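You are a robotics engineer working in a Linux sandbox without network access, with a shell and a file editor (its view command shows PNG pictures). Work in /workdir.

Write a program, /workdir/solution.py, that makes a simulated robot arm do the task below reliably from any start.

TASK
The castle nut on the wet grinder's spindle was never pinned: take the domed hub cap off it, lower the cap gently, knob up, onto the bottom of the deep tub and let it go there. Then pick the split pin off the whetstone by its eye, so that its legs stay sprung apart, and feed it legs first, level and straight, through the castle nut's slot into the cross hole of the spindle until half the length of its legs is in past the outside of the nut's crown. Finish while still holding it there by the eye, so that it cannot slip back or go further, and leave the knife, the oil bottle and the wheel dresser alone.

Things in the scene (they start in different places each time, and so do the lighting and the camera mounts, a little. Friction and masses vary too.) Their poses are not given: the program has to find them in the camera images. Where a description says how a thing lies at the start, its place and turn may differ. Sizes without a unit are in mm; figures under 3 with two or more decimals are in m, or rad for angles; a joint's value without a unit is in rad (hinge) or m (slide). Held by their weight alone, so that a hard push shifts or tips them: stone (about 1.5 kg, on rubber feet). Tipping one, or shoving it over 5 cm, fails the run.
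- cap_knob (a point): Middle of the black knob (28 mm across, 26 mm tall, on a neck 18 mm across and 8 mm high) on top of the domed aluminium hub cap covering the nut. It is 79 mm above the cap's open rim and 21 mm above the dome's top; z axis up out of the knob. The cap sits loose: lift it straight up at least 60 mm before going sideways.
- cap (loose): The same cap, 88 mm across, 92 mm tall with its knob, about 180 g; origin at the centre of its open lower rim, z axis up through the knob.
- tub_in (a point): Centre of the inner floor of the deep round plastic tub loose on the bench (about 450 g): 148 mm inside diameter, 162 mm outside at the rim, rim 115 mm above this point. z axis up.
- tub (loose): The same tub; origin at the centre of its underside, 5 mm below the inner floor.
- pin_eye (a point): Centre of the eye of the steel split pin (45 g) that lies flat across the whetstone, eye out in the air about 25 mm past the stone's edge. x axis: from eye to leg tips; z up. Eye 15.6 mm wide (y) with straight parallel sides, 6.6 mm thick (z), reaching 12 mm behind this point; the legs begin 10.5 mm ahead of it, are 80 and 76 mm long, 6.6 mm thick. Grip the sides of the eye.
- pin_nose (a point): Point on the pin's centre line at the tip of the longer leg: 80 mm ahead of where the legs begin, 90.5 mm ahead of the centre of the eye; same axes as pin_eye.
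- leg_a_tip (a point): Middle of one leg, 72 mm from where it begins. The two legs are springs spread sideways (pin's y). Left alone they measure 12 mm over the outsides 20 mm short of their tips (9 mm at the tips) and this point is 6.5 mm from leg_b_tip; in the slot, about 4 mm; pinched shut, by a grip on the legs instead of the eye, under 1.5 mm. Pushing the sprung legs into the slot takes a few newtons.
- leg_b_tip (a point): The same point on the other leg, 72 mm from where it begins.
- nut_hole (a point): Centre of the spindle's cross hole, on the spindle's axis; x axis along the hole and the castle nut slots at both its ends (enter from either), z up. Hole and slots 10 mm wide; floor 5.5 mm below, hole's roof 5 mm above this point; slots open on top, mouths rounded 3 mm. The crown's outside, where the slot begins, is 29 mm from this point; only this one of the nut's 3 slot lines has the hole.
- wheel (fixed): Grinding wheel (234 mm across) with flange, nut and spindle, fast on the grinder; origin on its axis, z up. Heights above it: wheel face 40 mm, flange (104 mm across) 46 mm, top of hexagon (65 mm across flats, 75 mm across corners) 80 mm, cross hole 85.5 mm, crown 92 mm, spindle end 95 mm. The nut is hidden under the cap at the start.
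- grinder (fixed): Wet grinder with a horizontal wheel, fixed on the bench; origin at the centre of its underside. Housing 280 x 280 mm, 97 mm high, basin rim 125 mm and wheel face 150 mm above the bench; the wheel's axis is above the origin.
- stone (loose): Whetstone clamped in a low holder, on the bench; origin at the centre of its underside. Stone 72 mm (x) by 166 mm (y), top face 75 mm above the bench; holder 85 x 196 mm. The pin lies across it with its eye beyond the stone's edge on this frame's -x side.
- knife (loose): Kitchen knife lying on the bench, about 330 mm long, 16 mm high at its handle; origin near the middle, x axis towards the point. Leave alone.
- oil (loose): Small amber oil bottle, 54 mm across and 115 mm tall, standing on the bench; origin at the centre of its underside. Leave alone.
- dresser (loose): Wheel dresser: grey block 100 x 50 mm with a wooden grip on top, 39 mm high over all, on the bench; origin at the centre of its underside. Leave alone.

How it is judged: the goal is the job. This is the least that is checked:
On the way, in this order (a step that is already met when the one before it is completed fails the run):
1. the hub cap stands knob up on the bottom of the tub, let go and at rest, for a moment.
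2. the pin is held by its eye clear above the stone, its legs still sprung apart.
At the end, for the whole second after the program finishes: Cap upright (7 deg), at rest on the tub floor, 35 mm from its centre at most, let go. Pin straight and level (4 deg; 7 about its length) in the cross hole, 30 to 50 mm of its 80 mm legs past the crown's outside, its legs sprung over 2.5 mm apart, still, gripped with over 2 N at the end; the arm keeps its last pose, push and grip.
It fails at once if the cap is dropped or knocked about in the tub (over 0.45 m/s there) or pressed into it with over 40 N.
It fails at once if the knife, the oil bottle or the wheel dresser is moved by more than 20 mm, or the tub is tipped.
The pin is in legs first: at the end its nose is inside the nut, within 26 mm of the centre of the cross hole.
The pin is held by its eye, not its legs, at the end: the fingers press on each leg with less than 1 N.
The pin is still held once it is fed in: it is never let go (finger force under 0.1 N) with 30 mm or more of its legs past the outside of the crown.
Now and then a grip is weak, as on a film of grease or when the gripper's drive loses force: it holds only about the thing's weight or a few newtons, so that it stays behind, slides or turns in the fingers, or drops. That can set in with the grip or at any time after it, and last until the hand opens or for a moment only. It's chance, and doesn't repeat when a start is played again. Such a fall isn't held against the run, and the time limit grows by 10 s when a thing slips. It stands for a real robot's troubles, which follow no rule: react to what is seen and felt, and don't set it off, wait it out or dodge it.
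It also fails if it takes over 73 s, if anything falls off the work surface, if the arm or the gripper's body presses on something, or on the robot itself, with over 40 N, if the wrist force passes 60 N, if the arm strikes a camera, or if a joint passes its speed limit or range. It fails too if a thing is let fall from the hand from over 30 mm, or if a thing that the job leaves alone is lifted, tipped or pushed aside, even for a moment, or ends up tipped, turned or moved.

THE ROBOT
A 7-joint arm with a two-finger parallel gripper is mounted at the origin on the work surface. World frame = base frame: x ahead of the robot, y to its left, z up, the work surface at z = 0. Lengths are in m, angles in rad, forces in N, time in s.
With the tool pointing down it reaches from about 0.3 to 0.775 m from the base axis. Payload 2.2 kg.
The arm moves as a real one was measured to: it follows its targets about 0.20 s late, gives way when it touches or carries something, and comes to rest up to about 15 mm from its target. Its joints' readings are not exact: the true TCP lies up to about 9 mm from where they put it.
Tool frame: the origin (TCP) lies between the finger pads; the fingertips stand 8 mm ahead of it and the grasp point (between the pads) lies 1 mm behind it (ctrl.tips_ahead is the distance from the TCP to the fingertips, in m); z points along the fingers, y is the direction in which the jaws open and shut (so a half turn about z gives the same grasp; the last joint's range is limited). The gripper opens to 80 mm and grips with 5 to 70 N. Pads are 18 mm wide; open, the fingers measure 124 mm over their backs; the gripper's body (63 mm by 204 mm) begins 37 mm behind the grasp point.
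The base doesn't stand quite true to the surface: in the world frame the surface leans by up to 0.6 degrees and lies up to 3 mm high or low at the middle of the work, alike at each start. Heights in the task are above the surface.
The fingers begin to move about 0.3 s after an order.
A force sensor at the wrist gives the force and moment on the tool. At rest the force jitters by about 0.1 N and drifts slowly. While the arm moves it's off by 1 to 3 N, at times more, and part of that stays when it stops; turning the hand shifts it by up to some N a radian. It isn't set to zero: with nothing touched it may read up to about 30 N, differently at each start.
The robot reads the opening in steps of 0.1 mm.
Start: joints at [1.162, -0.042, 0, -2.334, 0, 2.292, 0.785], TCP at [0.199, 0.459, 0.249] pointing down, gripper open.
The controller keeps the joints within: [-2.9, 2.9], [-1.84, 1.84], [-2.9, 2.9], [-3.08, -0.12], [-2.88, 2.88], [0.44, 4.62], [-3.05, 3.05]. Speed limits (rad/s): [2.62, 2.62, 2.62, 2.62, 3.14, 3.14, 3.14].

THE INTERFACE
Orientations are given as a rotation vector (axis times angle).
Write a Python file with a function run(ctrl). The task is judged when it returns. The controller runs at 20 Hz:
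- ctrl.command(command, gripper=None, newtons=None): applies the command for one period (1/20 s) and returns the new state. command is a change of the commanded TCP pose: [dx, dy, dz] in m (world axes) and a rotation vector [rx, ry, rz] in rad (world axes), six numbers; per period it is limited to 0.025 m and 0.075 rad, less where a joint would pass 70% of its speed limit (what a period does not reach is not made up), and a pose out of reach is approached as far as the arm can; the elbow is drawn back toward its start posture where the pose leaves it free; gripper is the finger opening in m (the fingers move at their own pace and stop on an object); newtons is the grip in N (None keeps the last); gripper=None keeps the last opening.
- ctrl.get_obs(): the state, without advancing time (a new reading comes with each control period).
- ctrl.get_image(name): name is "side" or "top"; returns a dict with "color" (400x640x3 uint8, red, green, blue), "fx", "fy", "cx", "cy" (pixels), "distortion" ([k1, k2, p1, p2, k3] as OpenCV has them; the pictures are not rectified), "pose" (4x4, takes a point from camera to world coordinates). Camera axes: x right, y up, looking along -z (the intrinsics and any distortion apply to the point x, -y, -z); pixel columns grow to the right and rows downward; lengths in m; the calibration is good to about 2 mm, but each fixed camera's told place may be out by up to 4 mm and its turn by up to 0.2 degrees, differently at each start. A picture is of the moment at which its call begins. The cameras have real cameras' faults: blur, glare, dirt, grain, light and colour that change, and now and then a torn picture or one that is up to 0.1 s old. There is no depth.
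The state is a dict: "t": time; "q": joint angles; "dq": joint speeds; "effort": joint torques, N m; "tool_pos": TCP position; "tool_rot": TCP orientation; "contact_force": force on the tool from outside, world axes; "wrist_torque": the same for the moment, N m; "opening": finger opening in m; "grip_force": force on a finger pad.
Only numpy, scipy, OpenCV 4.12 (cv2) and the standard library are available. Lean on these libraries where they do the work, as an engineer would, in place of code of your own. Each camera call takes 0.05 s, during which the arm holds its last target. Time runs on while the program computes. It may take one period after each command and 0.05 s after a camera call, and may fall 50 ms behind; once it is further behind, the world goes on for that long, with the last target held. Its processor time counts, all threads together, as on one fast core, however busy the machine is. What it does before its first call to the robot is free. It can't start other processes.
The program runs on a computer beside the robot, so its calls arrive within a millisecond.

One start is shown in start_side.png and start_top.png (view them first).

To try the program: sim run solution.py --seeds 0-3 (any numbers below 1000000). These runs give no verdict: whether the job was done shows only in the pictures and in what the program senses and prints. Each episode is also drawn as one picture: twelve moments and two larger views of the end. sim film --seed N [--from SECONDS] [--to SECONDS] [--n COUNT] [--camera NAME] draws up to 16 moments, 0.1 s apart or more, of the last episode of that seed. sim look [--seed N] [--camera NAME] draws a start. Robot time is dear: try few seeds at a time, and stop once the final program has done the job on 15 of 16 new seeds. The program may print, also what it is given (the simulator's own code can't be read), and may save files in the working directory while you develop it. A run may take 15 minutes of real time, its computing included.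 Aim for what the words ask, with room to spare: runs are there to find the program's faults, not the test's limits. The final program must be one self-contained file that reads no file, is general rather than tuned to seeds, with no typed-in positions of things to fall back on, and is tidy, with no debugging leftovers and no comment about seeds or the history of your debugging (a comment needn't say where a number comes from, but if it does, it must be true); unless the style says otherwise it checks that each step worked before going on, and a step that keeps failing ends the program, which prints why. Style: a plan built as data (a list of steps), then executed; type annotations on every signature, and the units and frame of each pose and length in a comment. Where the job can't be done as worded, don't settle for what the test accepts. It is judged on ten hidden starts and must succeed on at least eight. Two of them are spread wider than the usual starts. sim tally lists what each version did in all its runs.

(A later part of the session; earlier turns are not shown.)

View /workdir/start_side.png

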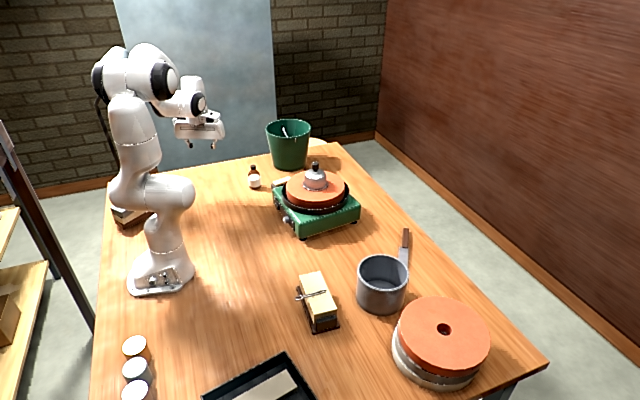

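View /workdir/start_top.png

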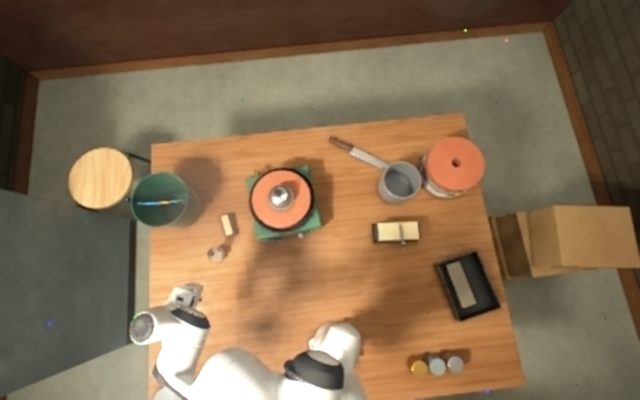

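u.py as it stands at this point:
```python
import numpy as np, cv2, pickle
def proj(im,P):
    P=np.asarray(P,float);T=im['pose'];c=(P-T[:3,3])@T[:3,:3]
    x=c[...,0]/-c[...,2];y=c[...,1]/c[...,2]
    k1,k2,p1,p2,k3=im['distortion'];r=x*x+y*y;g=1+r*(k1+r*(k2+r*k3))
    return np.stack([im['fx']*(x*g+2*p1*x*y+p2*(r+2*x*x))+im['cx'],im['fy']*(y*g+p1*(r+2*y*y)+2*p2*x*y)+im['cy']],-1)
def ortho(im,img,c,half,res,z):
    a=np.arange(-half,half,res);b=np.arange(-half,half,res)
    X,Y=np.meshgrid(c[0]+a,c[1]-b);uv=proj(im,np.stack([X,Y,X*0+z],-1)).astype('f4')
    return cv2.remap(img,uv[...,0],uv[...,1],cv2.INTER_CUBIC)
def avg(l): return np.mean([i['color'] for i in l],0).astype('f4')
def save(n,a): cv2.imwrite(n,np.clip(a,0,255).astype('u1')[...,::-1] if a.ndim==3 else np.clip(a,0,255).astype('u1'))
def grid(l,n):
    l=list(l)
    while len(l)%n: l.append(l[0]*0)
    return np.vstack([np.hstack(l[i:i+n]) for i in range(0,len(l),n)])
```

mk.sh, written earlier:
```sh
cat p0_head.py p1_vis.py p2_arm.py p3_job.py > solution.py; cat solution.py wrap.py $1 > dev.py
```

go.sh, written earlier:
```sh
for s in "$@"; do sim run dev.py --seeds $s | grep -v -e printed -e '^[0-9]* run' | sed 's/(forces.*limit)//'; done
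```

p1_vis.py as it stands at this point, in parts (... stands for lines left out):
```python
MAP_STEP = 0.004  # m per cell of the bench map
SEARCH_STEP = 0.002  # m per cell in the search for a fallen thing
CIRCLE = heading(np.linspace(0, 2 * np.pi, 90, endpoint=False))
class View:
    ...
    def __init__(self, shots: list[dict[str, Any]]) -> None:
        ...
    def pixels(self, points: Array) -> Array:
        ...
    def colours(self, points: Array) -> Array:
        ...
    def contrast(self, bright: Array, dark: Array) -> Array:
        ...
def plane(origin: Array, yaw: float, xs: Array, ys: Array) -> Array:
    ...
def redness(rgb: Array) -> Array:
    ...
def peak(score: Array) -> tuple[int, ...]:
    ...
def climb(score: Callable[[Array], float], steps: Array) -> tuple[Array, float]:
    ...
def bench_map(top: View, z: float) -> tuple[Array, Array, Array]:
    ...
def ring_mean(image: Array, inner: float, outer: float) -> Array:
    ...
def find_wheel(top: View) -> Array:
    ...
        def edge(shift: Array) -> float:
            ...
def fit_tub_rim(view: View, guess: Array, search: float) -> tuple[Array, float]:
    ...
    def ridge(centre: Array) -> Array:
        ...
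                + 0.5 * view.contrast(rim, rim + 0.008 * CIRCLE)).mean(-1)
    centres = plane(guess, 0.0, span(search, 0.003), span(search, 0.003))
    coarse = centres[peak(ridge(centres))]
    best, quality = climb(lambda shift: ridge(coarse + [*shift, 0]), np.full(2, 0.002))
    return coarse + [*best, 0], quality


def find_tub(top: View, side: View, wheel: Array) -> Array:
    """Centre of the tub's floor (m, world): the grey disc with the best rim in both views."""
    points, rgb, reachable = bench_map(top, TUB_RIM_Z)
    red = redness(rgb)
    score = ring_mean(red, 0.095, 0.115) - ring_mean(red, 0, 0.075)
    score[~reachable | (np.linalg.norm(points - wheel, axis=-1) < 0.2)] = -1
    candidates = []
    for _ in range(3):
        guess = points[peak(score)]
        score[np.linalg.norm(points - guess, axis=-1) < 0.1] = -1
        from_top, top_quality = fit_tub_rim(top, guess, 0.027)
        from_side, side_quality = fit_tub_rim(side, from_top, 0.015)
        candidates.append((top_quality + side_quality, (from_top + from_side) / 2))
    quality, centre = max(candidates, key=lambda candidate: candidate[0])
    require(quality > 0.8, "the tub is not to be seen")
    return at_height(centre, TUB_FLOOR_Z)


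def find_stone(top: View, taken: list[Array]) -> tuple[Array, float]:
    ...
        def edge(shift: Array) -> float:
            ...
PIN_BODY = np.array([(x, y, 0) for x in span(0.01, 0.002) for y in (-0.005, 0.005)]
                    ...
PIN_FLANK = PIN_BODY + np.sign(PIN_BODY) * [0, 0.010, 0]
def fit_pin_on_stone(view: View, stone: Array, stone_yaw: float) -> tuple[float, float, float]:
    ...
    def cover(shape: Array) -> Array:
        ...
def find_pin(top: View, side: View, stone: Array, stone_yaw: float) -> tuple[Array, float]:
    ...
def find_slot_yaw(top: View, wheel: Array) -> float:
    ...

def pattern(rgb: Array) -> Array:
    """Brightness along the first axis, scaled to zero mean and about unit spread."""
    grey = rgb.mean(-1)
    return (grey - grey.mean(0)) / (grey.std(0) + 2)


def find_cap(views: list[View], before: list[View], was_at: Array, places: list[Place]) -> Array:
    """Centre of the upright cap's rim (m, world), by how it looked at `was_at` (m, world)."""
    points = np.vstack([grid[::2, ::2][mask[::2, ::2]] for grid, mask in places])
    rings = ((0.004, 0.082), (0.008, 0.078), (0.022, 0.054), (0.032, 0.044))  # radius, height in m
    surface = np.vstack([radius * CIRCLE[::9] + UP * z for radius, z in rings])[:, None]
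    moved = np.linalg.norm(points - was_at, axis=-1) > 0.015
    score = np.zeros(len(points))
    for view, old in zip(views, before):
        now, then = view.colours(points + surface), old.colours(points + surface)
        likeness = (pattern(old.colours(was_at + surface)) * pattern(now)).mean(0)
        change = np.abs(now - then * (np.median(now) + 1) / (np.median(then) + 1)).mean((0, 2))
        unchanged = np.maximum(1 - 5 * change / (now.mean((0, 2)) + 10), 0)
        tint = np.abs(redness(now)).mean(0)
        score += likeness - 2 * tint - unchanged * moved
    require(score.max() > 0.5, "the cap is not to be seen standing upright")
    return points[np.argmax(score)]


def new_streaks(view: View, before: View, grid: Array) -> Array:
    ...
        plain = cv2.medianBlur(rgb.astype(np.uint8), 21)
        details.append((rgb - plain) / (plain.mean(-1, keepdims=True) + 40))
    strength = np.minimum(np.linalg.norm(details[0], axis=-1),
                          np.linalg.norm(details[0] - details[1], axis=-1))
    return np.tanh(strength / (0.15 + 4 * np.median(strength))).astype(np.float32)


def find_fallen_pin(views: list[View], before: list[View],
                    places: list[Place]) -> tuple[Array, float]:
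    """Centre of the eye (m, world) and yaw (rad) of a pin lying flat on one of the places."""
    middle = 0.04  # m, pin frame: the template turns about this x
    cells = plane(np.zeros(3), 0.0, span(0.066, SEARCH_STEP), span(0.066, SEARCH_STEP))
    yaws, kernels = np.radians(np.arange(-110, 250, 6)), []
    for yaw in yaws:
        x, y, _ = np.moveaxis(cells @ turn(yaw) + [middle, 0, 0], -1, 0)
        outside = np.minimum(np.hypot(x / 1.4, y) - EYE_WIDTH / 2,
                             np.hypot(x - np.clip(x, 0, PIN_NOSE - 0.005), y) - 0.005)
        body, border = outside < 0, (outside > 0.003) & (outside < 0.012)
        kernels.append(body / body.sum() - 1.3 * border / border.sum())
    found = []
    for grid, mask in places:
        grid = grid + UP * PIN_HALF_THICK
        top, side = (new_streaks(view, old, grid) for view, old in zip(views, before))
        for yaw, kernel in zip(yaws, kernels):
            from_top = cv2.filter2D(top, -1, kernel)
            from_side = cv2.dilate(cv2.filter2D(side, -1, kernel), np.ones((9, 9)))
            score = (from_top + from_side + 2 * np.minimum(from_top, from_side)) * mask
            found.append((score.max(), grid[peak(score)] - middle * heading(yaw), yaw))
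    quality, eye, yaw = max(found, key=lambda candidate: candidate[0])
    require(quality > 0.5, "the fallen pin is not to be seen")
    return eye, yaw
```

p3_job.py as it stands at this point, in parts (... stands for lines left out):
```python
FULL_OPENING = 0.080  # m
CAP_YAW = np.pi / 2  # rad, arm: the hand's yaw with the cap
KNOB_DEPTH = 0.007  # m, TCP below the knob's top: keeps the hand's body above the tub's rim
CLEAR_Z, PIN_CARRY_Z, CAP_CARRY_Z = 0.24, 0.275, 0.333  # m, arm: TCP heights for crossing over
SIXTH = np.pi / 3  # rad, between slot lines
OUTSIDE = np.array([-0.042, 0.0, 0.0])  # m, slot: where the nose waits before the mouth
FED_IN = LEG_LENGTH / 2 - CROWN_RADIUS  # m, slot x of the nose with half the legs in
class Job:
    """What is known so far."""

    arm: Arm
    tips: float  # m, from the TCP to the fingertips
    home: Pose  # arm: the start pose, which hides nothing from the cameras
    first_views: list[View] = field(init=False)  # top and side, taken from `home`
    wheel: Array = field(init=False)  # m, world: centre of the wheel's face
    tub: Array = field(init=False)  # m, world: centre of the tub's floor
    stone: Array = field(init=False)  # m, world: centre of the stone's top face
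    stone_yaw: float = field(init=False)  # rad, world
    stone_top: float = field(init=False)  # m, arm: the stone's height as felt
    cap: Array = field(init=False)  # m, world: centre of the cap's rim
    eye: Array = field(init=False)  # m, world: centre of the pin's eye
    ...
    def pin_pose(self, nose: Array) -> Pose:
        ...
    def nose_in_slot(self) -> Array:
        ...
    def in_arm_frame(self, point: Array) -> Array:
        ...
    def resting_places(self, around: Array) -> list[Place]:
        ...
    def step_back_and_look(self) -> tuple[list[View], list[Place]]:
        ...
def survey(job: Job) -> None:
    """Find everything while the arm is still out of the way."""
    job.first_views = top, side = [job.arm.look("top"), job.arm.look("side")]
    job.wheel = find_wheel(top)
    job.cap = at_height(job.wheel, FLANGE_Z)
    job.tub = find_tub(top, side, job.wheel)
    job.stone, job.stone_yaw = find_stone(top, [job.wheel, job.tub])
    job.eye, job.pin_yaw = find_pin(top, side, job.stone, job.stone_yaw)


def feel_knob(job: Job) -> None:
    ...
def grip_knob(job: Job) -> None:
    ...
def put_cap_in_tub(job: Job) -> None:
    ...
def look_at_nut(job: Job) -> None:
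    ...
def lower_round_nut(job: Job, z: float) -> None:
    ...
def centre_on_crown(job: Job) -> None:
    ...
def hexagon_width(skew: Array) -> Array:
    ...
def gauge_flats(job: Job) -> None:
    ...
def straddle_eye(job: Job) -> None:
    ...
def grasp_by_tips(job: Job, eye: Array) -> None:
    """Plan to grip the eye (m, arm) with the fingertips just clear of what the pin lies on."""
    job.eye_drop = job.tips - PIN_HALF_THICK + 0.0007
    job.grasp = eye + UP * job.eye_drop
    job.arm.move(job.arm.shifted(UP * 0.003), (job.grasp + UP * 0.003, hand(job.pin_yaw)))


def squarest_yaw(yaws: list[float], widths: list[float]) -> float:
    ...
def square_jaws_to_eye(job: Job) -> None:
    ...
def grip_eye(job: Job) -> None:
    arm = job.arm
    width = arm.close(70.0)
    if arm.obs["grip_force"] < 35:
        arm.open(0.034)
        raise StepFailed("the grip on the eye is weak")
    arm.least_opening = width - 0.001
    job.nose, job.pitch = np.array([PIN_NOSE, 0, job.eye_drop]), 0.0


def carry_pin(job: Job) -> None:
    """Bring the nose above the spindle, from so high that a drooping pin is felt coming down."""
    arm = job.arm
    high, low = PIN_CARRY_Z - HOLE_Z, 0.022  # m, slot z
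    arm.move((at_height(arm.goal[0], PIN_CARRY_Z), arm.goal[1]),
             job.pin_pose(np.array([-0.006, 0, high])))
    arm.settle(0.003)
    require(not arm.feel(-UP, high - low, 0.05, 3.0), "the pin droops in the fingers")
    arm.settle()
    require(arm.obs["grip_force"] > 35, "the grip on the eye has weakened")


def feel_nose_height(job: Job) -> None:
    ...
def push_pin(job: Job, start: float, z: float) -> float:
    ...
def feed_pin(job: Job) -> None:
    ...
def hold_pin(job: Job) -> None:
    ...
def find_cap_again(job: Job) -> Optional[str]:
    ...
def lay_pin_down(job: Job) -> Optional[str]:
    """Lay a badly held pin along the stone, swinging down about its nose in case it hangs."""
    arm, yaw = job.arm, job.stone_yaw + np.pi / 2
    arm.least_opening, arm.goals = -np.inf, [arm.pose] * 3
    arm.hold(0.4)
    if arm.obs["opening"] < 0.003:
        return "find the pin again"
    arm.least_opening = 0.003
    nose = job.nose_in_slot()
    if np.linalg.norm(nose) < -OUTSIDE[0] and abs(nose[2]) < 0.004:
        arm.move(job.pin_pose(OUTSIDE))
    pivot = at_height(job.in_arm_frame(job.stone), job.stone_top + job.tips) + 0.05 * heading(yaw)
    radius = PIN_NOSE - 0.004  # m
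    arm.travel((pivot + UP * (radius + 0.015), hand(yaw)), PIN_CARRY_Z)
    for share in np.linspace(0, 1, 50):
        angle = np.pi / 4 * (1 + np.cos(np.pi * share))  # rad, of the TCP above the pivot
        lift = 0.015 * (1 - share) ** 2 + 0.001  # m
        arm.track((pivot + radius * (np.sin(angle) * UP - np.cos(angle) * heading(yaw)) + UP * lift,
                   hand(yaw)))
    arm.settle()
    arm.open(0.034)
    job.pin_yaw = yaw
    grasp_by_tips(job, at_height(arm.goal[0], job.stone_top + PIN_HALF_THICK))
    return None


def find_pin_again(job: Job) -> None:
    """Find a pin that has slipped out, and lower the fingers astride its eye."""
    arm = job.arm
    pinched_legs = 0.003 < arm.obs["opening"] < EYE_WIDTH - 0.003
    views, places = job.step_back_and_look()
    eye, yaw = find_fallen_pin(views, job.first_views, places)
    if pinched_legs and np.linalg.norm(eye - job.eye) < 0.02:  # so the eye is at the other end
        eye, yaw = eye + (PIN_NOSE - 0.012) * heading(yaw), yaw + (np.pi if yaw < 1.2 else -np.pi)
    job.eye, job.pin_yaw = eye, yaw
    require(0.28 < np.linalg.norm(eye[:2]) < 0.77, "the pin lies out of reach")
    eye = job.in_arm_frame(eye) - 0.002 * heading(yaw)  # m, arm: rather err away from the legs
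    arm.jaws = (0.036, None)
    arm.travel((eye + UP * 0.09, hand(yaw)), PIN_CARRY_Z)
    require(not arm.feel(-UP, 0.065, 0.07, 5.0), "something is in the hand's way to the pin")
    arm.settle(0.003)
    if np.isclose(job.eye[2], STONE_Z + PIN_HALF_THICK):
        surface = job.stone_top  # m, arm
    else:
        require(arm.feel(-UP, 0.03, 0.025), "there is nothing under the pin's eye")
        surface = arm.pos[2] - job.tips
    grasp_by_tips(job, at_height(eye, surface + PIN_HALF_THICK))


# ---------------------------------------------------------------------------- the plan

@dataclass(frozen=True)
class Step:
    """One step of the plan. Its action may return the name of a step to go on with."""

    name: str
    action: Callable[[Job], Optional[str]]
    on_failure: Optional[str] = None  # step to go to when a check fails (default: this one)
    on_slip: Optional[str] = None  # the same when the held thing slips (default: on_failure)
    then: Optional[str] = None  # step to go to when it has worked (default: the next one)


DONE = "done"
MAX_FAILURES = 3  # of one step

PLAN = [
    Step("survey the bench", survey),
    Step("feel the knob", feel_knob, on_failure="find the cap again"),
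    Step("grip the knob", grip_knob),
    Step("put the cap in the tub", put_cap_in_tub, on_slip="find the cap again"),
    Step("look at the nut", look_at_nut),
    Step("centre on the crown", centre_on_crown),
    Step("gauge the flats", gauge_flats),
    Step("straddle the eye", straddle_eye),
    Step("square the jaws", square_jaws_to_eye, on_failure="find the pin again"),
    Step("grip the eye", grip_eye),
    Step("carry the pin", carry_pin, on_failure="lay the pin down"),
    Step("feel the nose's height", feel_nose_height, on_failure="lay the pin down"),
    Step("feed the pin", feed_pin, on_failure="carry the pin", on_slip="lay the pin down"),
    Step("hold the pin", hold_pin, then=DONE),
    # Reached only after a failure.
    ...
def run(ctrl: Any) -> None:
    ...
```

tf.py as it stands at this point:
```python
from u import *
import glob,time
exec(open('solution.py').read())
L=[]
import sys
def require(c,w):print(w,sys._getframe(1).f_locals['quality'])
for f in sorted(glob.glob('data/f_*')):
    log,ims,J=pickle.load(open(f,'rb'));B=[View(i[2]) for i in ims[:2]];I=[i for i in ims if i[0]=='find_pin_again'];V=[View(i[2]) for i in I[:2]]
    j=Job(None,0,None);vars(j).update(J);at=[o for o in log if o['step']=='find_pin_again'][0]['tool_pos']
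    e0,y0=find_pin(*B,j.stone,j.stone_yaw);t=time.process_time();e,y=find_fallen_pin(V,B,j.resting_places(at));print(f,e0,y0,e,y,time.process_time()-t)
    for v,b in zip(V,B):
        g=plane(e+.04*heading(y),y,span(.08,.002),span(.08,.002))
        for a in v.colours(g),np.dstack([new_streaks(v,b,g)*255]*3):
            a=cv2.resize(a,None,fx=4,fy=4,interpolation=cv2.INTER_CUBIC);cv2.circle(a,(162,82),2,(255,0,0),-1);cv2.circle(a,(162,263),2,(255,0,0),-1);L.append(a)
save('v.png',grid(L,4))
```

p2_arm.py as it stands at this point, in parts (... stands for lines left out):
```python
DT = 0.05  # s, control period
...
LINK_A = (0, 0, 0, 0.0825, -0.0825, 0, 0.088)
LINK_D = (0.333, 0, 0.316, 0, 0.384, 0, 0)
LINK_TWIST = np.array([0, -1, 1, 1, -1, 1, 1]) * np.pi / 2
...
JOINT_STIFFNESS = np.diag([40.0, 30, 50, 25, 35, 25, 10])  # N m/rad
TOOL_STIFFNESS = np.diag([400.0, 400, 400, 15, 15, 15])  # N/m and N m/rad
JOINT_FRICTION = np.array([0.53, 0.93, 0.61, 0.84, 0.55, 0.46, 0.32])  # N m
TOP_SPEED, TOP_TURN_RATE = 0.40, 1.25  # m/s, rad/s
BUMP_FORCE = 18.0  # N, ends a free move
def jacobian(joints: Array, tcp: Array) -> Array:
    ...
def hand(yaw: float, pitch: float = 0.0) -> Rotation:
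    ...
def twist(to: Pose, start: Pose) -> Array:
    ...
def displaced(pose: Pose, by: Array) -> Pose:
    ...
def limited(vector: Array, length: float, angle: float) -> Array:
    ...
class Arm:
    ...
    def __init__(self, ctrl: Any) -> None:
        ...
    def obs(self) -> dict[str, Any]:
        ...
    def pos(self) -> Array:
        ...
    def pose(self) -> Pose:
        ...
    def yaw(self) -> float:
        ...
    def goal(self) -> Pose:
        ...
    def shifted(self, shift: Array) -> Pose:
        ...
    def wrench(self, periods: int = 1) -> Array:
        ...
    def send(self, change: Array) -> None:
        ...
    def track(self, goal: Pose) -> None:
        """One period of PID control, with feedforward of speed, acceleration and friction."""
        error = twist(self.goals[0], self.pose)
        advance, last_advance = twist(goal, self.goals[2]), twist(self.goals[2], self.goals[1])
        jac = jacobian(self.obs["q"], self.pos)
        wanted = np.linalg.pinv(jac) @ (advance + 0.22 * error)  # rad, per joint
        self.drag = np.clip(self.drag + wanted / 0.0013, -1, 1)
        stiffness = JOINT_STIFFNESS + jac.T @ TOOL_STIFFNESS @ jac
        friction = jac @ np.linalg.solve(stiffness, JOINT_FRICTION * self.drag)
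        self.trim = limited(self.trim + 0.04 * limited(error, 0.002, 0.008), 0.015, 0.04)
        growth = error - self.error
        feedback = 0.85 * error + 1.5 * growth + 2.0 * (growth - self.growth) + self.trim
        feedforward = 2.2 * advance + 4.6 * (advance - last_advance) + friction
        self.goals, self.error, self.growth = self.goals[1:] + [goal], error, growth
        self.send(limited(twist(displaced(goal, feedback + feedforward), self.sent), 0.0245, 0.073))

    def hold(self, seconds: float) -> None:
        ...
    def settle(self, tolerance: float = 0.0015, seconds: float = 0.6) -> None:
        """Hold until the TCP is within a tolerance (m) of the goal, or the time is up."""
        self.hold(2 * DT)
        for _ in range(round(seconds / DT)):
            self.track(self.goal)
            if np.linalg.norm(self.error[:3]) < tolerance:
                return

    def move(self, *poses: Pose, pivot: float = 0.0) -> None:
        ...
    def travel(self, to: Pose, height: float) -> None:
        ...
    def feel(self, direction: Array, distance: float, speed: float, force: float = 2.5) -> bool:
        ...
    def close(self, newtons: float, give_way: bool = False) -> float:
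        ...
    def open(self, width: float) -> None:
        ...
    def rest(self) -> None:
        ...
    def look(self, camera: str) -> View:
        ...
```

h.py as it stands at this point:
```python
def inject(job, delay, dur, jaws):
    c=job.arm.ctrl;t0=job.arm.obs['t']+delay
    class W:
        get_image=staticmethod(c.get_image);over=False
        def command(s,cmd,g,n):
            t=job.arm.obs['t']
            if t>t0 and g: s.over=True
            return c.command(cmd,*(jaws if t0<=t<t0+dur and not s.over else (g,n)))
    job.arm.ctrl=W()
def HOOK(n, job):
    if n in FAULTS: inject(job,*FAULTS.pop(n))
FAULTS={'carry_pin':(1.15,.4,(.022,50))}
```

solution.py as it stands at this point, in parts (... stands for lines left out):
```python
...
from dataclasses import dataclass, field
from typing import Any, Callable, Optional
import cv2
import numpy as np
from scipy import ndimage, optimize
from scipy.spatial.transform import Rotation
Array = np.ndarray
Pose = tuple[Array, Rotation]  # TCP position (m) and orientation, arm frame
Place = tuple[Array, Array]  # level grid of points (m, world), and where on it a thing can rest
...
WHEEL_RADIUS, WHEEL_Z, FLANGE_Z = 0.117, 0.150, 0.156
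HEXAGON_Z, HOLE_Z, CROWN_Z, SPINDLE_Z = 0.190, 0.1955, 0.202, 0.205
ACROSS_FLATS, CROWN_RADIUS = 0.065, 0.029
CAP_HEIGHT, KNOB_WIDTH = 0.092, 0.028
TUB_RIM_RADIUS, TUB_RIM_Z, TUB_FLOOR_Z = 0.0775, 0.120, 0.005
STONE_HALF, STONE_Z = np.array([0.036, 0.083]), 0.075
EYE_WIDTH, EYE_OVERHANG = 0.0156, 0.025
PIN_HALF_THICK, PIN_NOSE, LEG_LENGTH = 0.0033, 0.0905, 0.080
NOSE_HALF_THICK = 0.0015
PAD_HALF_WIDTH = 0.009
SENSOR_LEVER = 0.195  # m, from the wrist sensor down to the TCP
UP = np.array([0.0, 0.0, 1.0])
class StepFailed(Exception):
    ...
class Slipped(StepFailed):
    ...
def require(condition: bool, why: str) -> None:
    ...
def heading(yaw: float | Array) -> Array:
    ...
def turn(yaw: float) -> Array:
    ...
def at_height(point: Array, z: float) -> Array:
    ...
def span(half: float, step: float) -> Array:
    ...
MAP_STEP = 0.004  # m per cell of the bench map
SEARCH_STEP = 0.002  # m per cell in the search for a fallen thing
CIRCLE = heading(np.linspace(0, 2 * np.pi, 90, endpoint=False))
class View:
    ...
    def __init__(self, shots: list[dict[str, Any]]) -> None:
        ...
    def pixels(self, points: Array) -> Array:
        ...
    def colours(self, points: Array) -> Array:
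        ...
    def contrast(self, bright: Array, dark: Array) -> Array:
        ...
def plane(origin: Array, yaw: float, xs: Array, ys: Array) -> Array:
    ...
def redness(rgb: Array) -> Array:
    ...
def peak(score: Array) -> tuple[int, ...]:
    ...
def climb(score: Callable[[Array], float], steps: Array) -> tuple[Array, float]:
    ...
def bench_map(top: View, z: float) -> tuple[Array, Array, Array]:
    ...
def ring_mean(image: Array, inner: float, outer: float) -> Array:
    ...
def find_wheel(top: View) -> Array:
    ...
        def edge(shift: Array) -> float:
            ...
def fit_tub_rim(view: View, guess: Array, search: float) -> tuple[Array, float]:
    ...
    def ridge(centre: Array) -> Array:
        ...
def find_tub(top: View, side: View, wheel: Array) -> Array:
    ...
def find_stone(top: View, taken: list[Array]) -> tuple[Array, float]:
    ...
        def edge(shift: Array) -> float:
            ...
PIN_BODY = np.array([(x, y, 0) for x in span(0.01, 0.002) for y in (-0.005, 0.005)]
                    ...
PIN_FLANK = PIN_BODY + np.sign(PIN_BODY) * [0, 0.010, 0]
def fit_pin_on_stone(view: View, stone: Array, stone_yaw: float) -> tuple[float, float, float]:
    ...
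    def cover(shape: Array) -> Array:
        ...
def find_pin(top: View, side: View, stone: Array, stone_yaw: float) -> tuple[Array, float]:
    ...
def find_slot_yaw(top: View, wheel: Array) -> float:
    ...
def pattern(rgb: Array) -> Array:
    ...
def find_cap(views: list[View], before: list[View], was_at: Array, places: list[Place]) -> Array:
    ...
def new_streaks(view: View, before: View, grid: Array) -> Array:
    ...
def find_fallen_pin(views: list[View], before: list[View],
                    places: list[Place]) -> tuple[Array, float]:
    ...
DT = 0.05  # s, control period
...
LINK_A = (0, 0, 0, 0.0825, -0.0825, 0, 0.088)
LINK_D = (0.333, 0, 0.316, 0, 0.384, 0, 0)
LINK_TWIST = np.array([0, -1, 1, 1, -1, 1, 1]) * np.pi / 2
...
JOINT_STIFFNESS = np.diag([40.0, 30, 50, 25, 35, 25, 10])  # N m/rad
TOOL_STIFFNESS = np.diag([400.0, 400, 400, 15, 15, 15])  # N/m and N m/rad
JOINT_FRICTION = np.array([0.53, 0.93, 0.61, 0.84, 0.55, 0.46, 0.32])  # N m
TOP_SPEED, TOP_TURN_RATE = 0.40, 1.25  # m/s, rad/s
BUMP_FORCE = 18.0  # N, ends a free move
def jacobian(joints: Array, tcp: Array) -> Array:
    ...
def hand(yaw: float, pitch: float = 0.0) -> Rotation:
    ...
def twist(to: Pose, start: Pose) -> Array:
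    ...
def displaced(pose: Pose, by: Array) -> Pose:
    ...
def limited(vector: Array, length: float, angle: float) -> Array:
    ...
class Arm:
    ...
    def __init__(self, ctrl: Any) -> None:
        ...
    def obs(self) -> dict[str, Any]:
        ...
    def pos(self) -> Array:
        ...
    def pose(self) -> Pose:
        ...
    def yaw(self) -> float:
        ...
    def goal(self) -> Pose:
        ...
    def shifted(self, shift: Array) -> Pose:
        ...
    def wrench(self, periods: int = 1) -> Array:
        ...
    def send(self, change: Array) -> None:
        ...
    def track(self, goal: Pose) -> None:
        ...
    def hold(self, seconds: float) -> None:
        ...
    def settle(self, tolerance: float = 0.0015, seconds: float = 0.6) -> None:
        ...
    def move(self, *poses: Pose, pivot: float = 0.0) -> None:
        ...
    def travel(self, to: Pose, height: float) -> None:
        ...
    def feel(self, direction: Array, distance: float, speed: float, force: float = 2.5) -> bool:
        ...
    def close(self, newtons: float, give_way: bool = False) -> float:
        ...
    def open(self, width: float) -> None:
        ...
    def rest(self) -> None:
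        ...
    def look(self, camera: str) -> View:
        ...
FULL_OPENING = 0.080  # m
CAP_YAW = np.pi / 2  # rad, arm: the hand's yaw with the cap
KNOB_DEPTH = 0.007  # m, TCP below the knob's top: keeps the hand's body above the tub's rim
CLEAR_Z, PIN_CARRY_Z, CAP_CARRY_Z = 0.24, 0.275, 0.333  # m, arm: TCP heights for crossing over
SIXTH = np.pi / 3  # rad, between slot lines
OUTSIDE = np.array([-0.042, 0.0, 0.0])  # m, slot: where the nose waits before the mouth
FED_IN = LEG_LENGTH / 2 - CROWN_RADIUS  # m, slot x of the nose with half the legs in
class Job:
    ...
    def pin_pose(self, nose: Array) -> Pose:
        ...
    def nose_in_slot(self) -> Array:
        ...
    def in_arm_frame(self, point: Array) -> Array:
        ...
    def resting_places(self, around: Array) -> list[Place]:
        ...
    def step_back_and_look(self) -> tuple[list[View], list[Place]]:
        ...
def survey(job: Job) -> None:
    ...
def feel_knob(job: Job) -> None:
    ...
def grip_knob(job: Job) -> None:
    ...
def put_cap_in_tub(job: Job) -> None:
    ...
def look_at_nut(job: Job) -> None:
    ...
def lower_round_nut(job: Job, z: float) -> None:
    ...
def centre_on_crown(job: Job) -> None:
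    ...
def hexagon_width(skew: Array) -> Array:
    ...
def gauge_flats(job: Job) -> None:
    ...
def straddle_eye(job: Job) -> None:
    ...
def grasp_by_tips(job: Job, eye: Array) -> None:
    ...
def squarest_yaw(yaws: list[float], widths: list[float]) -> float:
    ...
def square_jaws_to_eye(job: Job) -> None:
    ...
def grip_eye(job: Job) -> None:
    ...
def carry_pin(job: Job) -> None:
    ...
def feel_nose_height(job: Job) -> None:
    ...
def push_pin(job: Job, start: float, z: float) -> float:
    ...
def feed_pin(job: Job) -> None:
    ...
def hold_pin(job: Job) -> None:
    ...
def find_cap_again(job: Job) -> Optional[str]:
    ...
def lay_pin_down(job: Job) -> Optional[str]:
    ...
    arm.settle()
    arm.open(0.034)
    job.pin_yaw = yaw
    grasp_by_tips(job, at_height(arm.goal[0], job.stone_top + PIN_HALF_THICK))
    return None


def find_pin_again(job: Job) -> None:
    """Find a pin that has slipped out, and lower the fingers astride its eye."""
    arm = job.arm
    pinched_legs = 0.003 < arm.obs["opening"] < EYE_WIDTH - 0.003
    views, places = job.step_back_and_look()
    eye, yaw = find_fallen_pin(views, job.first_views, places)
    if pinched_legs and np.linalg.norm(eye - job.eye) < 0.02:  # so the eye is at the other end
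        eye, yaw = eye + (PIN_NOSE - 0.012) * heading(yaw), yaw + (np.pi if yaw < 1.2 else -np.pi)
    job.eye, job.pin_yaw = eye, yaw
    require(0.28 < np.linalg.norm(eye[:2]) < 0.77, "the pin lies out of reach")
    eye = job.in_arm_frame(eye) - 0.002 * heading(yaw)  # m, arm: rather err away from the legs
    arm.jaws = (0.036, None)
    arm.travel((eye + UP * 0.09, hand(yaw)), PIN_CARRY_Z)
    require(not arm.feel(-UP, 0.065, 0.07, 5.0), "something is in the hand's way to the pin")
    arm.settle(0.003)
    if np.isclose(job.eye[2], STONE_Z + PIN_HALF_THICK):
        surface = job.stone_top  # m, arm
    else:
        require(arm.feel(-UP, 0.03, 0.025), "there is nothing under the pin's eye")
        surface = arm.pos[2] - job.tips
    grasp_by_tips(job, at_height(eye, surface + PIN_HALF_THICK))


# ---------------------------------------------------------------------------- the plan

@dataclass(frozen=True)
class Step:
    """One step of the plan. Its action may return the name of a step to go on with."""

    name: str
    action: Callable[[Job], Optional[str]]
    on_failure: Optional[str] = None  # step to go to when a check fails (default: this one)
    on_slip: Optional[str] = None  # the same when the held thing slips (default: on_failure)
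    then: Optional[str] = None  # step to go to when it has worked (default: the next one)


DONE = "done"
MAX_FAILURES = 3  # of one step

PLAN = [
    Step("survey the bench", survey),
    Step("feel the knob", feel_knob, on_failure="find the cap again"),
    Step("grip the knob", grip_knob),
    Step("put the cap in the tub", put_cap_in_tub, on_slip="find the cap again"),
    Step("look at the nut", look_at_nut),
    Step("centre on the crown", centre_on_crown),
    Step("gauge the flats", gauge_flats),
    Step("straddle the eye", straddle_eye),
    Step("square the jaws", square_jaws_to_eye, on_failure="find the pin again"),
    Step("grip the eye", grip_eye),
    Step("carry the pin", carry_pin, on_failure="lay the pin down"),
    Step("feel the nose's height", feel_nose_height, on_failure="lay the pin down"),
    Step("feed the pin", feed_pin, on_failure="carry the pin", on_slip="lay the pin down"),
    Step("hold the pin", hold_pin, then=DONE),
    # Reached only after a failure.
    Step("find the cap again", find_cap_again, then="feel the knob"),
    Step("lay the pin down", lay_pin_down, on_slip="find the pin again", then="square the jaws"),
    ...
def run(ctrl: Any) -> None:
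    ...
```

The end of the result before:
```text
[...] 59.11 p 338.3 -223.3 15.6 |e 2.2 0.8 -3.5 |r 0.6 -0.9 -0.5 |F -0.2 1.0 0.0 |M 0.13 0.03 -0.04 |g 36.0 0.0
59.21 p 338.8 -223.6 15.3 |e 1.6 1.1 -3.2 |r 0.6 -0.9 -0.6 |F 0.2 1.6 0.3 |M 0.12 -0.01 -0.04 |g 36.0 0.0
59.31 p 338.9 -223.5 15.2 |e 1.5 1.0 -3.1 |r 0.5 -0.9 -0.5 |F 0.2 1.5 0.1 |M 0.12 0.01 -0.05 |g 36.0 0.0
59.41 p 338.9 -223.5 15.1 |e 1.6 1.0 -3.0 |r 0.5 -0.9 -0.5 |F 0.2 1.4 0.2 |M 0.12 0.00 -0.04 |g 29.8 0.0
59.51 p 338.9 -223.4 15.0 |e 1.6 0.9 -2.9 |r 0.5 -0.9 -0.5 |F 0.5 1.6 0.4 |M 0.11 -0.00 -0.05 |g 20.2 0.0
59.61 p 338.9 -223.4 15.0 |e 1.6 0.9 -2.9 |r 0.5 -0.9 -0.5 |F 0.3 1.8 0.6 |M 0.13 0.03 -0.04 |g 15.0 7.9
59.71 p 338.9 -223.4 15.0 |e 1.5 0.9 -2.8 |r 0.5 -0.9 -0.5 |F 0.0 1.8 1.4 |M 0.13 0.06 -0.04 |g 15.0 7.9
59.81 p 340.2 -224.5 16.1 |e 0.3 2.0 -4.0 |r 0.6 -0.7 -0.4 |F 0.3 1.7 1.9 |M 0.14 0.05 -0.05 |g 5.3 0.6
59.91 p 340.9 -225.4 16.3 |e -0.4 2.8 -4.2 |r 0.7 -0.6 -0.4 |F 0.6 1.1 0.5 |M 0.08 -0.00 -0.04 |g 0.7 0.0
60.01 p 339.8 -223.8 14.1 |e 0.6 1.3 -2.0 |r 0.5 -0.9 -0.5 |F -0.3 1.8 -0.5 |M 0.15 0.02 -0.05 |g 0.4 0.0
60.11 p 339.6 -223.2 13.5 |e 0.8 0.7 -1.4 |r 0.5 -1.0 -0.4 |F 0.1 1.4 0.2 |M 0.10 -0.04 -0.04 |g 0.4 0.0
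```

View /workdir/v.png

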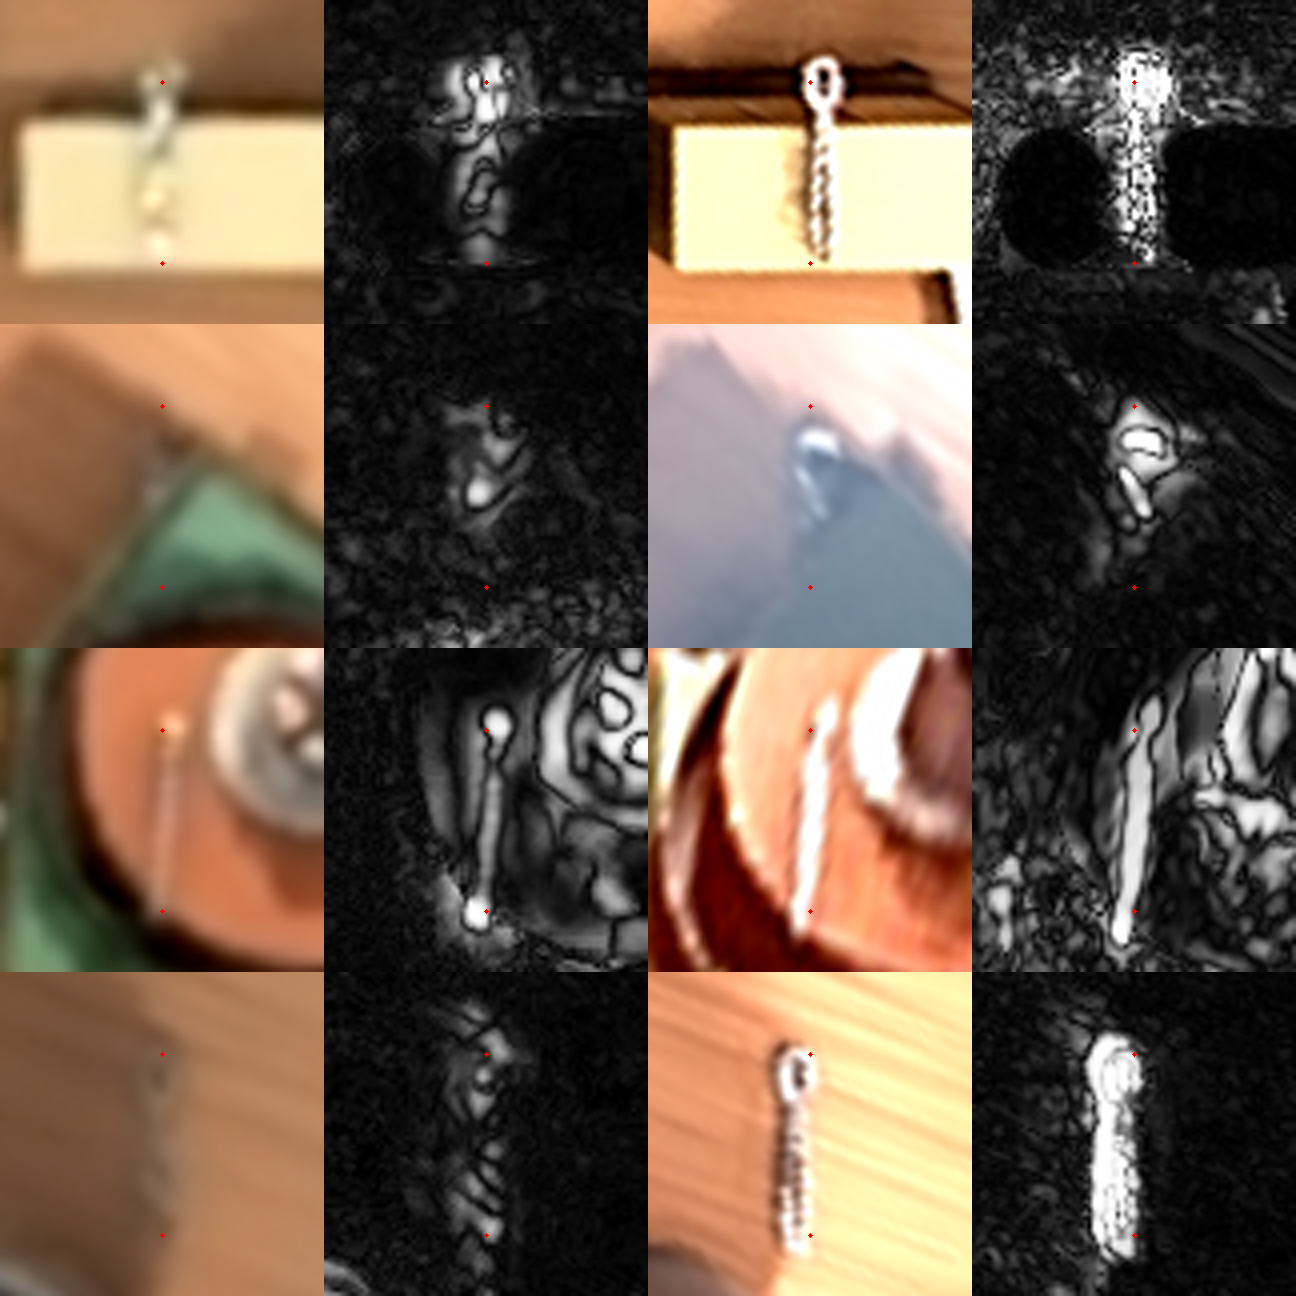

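```bash
cd /workdir; python3 - <<'E'
import pickle,numpy as np
np.set_printoptions(precision=2,suppress=True,linewidth=150)
for o in pickle.load(open('data/f_4.pkl','rb'))[0][::8]:
    if 34<o['t']<45:print('%.1f'%o['t'],o['gp'],((o['cp']-o['gp'])*1e3).round(),((o['gp']-o['tool_pos'])*1e3).round(),o['q'])
def sub(s,a,b):
    assert s.count(a)==1,a; return s.replace(a,b)
s=open('p1_vis.py').read()
s=sub(s,'''wheel: Array) -> Array:
    """Centre of the tub's floor (m, world): the grey disc with the best rim in both views."""''','''wheel: Array) -> tuple[Array, Array]:
    """The grey disc with the best rim in both views is the tub.

    Returns its floor's centre and the side view's place for it less the top view's (m, world).
    """''')
s=sub(s,"(from_top + from_side) / 2))","from_top, from_side))")
s=sub(s,"quality, centre = max(candidates","quality, from_top, from_side = max(candidates")
s=sub(s,"at_height(centre, TUB_FLOOR_Z)","at_height((from_top + from_side) / 2, TUB_FLOOR_Z), from_side - from_top")
s=sub(s,"before: list[View],\n                    places","before: list[View], disparity: Array,\n                    places")
s=sub(s,'''of a pin lying flat on one of the places."""''','''of a pin lying flat on one of the places.

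    `disparity` (m, world) is the side view's place for a thing less the top view's.
    """''')
s=sub(s,"        top, side = (new_streaks(view, old, grid) for view, old in zip(views, before))\n","        top = new_streaks(views[0], before[0], grid)\n        side = new_streaks(views[1], before[1], grid + disparity)\n")
s=sub(s,"np.ones((9, 9))","np.ones((3, 3))")
open('p1_vis.py','w').write(s)
s=open('p3_job.py').read()
s=sub(s,"job.tub = find_tub","job.tub, job.disparity = find_tub")
s=sub(s,"job.first_views, places)\n    if pinched","job.first_views, job.disparity, places)\n    if pinched")
s=sub(s,"    wheel: Array = field","    disparity: Array = field(init=False)  # m, world: side view minus top view\n    wheel: Array = field")
s=sub(s,"    width = arm.close(70.0)\n","    width = arm.close(70.0)\n    if width < EYE_WIDTH - 0.003:\n        raise Slipped(\"the eye was squeezed out of the jaws\")\n")
s=sub(s,'grip_eye),','grip_eye, on_slip="find the pin again"),')
open('p3_job.py','w').write(s)
s=open('tf.py').read().replace("find_fallen_pin(V,B,","find_fallen_pin(V,B,find_tub(*B,j.wheel)[1],")
open('tf.py','w').write(s)
E
sh mk.sh; python3 tf.py | grep -v stone
```

```text
34.4 [ 0.37 -0.09  0.28] [ 6.  3. -3.] [  4. -14.  -4.] [-0.42 -0.5   0.22 -2.69  0.12  2.19  0.78]
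34.8 [ 0.36 -0.09  0.28] [-7.  6. -0.] [-1.  2. -1.] [-0.42 -0.49  0.17 -2.68  0.1   2.2   0.75]
35.2 [ 0.36 -0.09  0.28] [ 3. -2.  3.] [2. 0. 0.] [-0.4  -0.49  0.16 -2.69  0.08  2.19  0.77]
35.6 [ 0.36 -0.09  0.29] [-4. -2. 21.] [ 0.  0. -0.] [-0.38 -0.5   0.13 -2.67  0.08  2.16  0.77]
36.0 [ 0.36 -0.08  0.3 ] [-27.  53.   4.] [-1. -3.  1.] [-0.34 -0.53  0.13 -2.66  0.07  2.13  0.77]
36.4 [0.32 0.04 0.3 ] [-26.  74.   3.] [ 1. -8. -1.] [-0.05 -0.7   0.2  -2.76  0.13  2.06  0.76]
36.8 [0.28 0.19 0.3 ] [-19.  85.  -3.] [ 6.  1. -3.] [ 0.27 -0.7   0.34 -2.75  0.23  2.07  0.75]
37.2 [0.23 0.35 0.3 ] [-15.  78.  -5.] [ 7.  1. -4.] [ 0.5  -0.44  0.47 -2.54  0.23  2.14  0.73]
37.6 [0.2  0.45 0.3 ] [-6. 12. -7.] [0. 6. 1.] [ 0.62 -0.16  0.52 -2.31  0.08  2.16  0.73]
38.0 [0.2  0.46 0.26] [  3.   1. -12.] [3. 2. 3.] [ 0.69 -0.08  0.48 -2.32  0.05  2.25  0.75]
38.4 [0.2  0.46 0.25] [ 1.  1. -1.] [2. 1. 0.] [ 0.75 -0.05  0.41 -2.34  0.03  2.29  0.77]
40.0 [0.2  0.46 0.25] [-2.  0. 17.] [1. 1. 0.] [ 0.81 -0.05  0.35 -2.34  0.03  2.29  0.77]
40.4 [0.2  0.46 0.27] [ -1. -18.   3.] [-2.  0. -1.] [ 0.85 -0.08  0.3  -2.31  0.03  2.23  0.77]
40.8 [0.21 0.4  0.28] [  8. -87.   5.] [-9.  3.  3.] [ 0.87 -0.21  0.19 -2.45  0.05  2.23  0.73]
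41.2 [0.24 0.24 0.28] [  8. -85.   2.] [-7.  4. -1.] [ 0.75 -0.56  0.01 -2.75  0.01  2.18  0.63]
41.6 [0.28 0.09 0.28] [  9. -85.   0.] [-3.  6. -2.] [ 0.47 -0.81 -0.2  -2.9  -0.16  2.09  0.48]
42.0 [ 0.31 -0.07  0.28] [ 18. -86.  -6.] [ 3.  0. -5.] [ 0.2  -0.79 -0.44 -2.85 -0.34  2.1   0.28]
42.4 [ 0.34 -0.2   0.27] [ 14. -21. -11.] [ 6. -1. -2.] [ 0.05 -0.51 -0.59 -2.64 -0.34  2.18  0.1 ]
42.8 [ 0.34 -0.22  0.22] [ -9.  -7. -78.] [-3. -5.  2.] [ 0.   -0.31 -0.6  -2.67 -0.22  2.42 -0.02]
43.2 [ 0.34 -0.22  0.11] [18. -3. -9.] [ 9. -2. -5.] [-0.    0.04 -0.57 -2.72 -0.01  2.72 -0.17]
43.6 [ 0.34 -0.22  0.08] [ 10.  -2. -26.] [  8.   3. -10.] [-0.07  0.1  -0.49 -2.7   0.03  2.77 -0.2 ]
44.0 [ 0.34 -0.22  0.06] [  2.  -1. -29.] [  6.   2. -11.] [-0.17  0.19 -0.37 -2.69  0.12  2.85 -0.26]
44.4 [ 0.34 -0.22  0.03] [ 12.  -5. -11.] [  8.   0. -10.] [-0.27  0.29 -0.26 -2.67  0.16  2.91 -0.3 ]
44.8 [ 0.34 -0.22  0.03] [  6.  -1. -12.] [ 5.  2. -8.] [-0.29  0.3  -0.24 -2.67  0.17  2.93 -0.3 ]
the tub is not to be seen 1.966396689414978
the fallen pin is not to be seen 0.88504994
data/f_1.pkl [ 0.37481148 -0.43676343  0.0783    ] -0.014404080160252908 [ 0.37740599 -0.43618237  0.0783    ] 0.06981317007977318 1.026034094
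the tub is not to be seen 1.6372783184051514
the fallen pin is not to be seen 0.5892469
data/f_2.pkl [ 0.41910577 -0.38804198  0.0783    ] -0.22633539672053818 [0.47273157 0.07391873 0.0033    ] 0.5934119456780721 1.054933058
the tub is not to be seen 1.7817610502243042
the fallen pin is not to be seen 1.0109161
data/f_3.pkl [ 0.46006857 -0.12261197  0.0783    ] -0.5873095225053451 [0.55370073 0.22782187 0.1533    ] -1.6057029118347832 1.025004723
the tub is not to be seen 1.8347504138946533
the fallen pin is not to be seen 0.7303133
data/f_4.pkl [ 0.35031857 -0.43043831  0.0783    ] -0.39617869859042476 [ 0.33347212 -0.21949501  0.0033    ] 0.3839724354387525 1.0505158329999995
```

```bash
cd /workdir; python3 - <<'E'
def sub(s,a,b):
    assert s.count(a)==1,a; return s.replace(a,b)
s=open('p2_arm.py').read()
s=sub(s,"0.008), 0.015, 0.04)","0.008), 0.025, 0.07)")
s=sub(s,"""            if np.linalg.norm(self.error[:3]) < tolerance:
                return
""","""            miss = np.linalg.norm(self.error[:3])  # m
            if miss < tolerance:
                return
            if miss > 0.003 and np.linalg.norm(self.growth[:3]) < 0.001:  # at rest, far off
                self.trim += 0.15 * self.error
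""")
open('p2_arm.py','w').write(s)
s=open('p3_job.py').read()
s=sub(s,"PIN_CARRY_Z)\n    require(not arm.feel(-UP, 0.065","PIN_CARRY_Z)\n    arm.settle(0.003)\n    require(not arm.feel(-UP, 0.065")
s=sub(s,"(job.grasp + UP * 0.003, hand(job.pin_yaw)))\n","(job.grasp + UP * 0.003, hand(job.pin_yaw)))\n    job.arm.settle()\n")
open('p3_job.py','w').write(s)
E
cat > h.py <<'E'
done=[]
def HOOK(n, job):
    a=job.arm
    if n=='carry_pin' and not done:
        done.append(1);a.open(.027);a.move((job.grasp,hand(job.pin_yaw,.5)));a.settle();a.close(70);a.move(a.shifted(UP*.1),(a.goal[0]+UP*.15,hand(job.pin_yaw)));a.least_opening=.012
E
sh mk.sh h.py; sh go.sh 8-8 | tail -n +8
(cat inj.py; echo "FAULTS={'carry_pin':(1.15,.4,(.022,50))}") > h.py; sh mk.sh h.py; sh go.sh 1-1 
```

```text
    28.3 straddle_eye  grasp-eye [7.1 1.4 5.1]
    29.5 square_jaws_to_eye  [-9.9° 15.53 8N]
    30.5 grip_eye  [-9.8° 15.53 7N]
    30.5 s, grip the eye: the grip on the eye is weak
    31.2 grip_eye  [-9.9° 14.58 70N]
    38.1 carry_pin  [-10.1° 14.85 70N]
    38.1 s, carry the pin: the pin droops in the fingers
    47.1 square_jaws_to_eye  [86.3° 15.53 8N]
    47.6 grip_eye  [86.4° 14.58 70N]
    54.3 feel_nose_height  nose [90.5  0.   9.7] pitch 2.0
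    57.6 feed_pin  <-3° [10.2 -0.9 -0.1] t=57.6>
    58.7 hold_pin  nose [90.5  1.2  9.7] w 14.58 70N
    Done: the pin is held with about 40 mm of its legs in the nut.
seed 8 drawn, picture: /workdir/pics/film_79_8.png
seed 1: stopped at 73.00 s: out of time (73.0 s, 3.02 s of it while the program computed)
  peaks : {'wrist_N': 14.51, 'joint_speed': 0.62}
    0.0 survey  key 2850371 wheel [452.7 223.8] tub [ 527.3 -232.7] stone [ 414.5 -439.5] -28 pin -23
    5.7 grip_knob  [90.0° 27.13 50N]
    10.6 put_cap_in_tub  off [3. 0. 1.] z 95.6
    18.2 centre_on_crown  [58.4° 57.78 40N] [-1.2° 57.78 40N] off [ 8.4 -2.   1. ] z 204.0 slot -1.2
    22.0 gauge_flats  [-23.2° 67.50 14N] [-39.3° 67.50 15N] slot -1.2
    28.7 straddle_eye  grasp-eye [9.6 1.5 6.7]
    31.4 square_jaws_to_eye  [-22.6° 17.41 8N] [-34.4° 15.53 8N]
    31.9 grip_eye  [-34.2° 14.71 70N]
    33.9 s, carry the pin: it slipped in the fingers
    47.6 square_jaws_to_eye  [-19.9° 6.48 8N]
    47.6 s, square the jaws: the jaws did not shut on the eye
    61.5 square_jaws_to_eye  [159.8° 0.54 0N]
    61.5 s, square the jaws: the jaws did not shut on the eye
seed 1 drawn, picture: /workdir/pics/film_80_1.png
```

```bash
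cd /workdir; cp data/r_2850371.pkl data/f_5.pkl; cat > tf2.py <<'E'
from u import *
exec(open('solution.py').read())
L=[]
for f in 1,3,4,5:
    log,ims,J=pickle.load(open(f'data/f_{f}.pkl','rb'));B=[View(i[2]) for i in ims[:2]];I=[i for i in ims if i[0]=='find_pin_again']
    j=Job(None,0,None);vars(j).update(J);at=[o for o in log if o['step']=='find_pin_again'][0]['tool_pos'];d=find_tub(*B,j.wheel)[1]
    for k in range(0,len(I),2):
        V=[View(i[2]) for i in I[k:k+2]];e,y=find_fallen_pin(V,B,d,j.resting_places(at));print(f,e,np.degrees(y),d)
        for v,dd in zip(V,(0,d)):
            a=v.colours(plane(e+dd+.04*heading(y),y,span(.08,.0005),span(.05,.0005))).copy();cv2.circle(a,(100,80),2,(255,0,0),-1);cv2.circle(a,(100,261),2,(255,0,0),-1);L.append(a)
save('v.png',grid(L,6))
E
python3 tf2.py
```

View /workdir/v.png

```text
1 [ 0.37740599 -0.43618237  0.0783    ] 4.0 [ 0.00209999 -0.00171616  0.        ]
3 [0.55370073 0.22782187 0.1533    ] -92.0 [-0.00057489 -0.00350595  0.        ]
3 [0.55370073 0.22782187 0.1533    ] -92.0 [-0.00057489 -0.00350595  0.        ]
3 [0.53073783 0.13823551 0.1533    ] 82.0 [-0.00057489 -0.00350595  0.        ]
4 [ 0.33347212 -0.21949501  0.0033    ] 22.0 [-0.00040405 -0.00927722  0.        ]
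4 [ 0.33347212 -0.21949501  0.0033    ] 22.0 [-0.00040405 -0.00927722  0.        ]
5 [ 0.35097938 -0.17872213  0.0033    ] -20.0 [-0.00040405 -0.00927722  0.        ]
5 [ 0.34697938 -0.17672213  0.0033    ] -20.0 [-0.00040405 -0.00927722  0.        ]
5 [ 0.34697938 -0.17672213  0.0033    ] -20.0 [-0.00040405 -0.00927722  0.        ]
```

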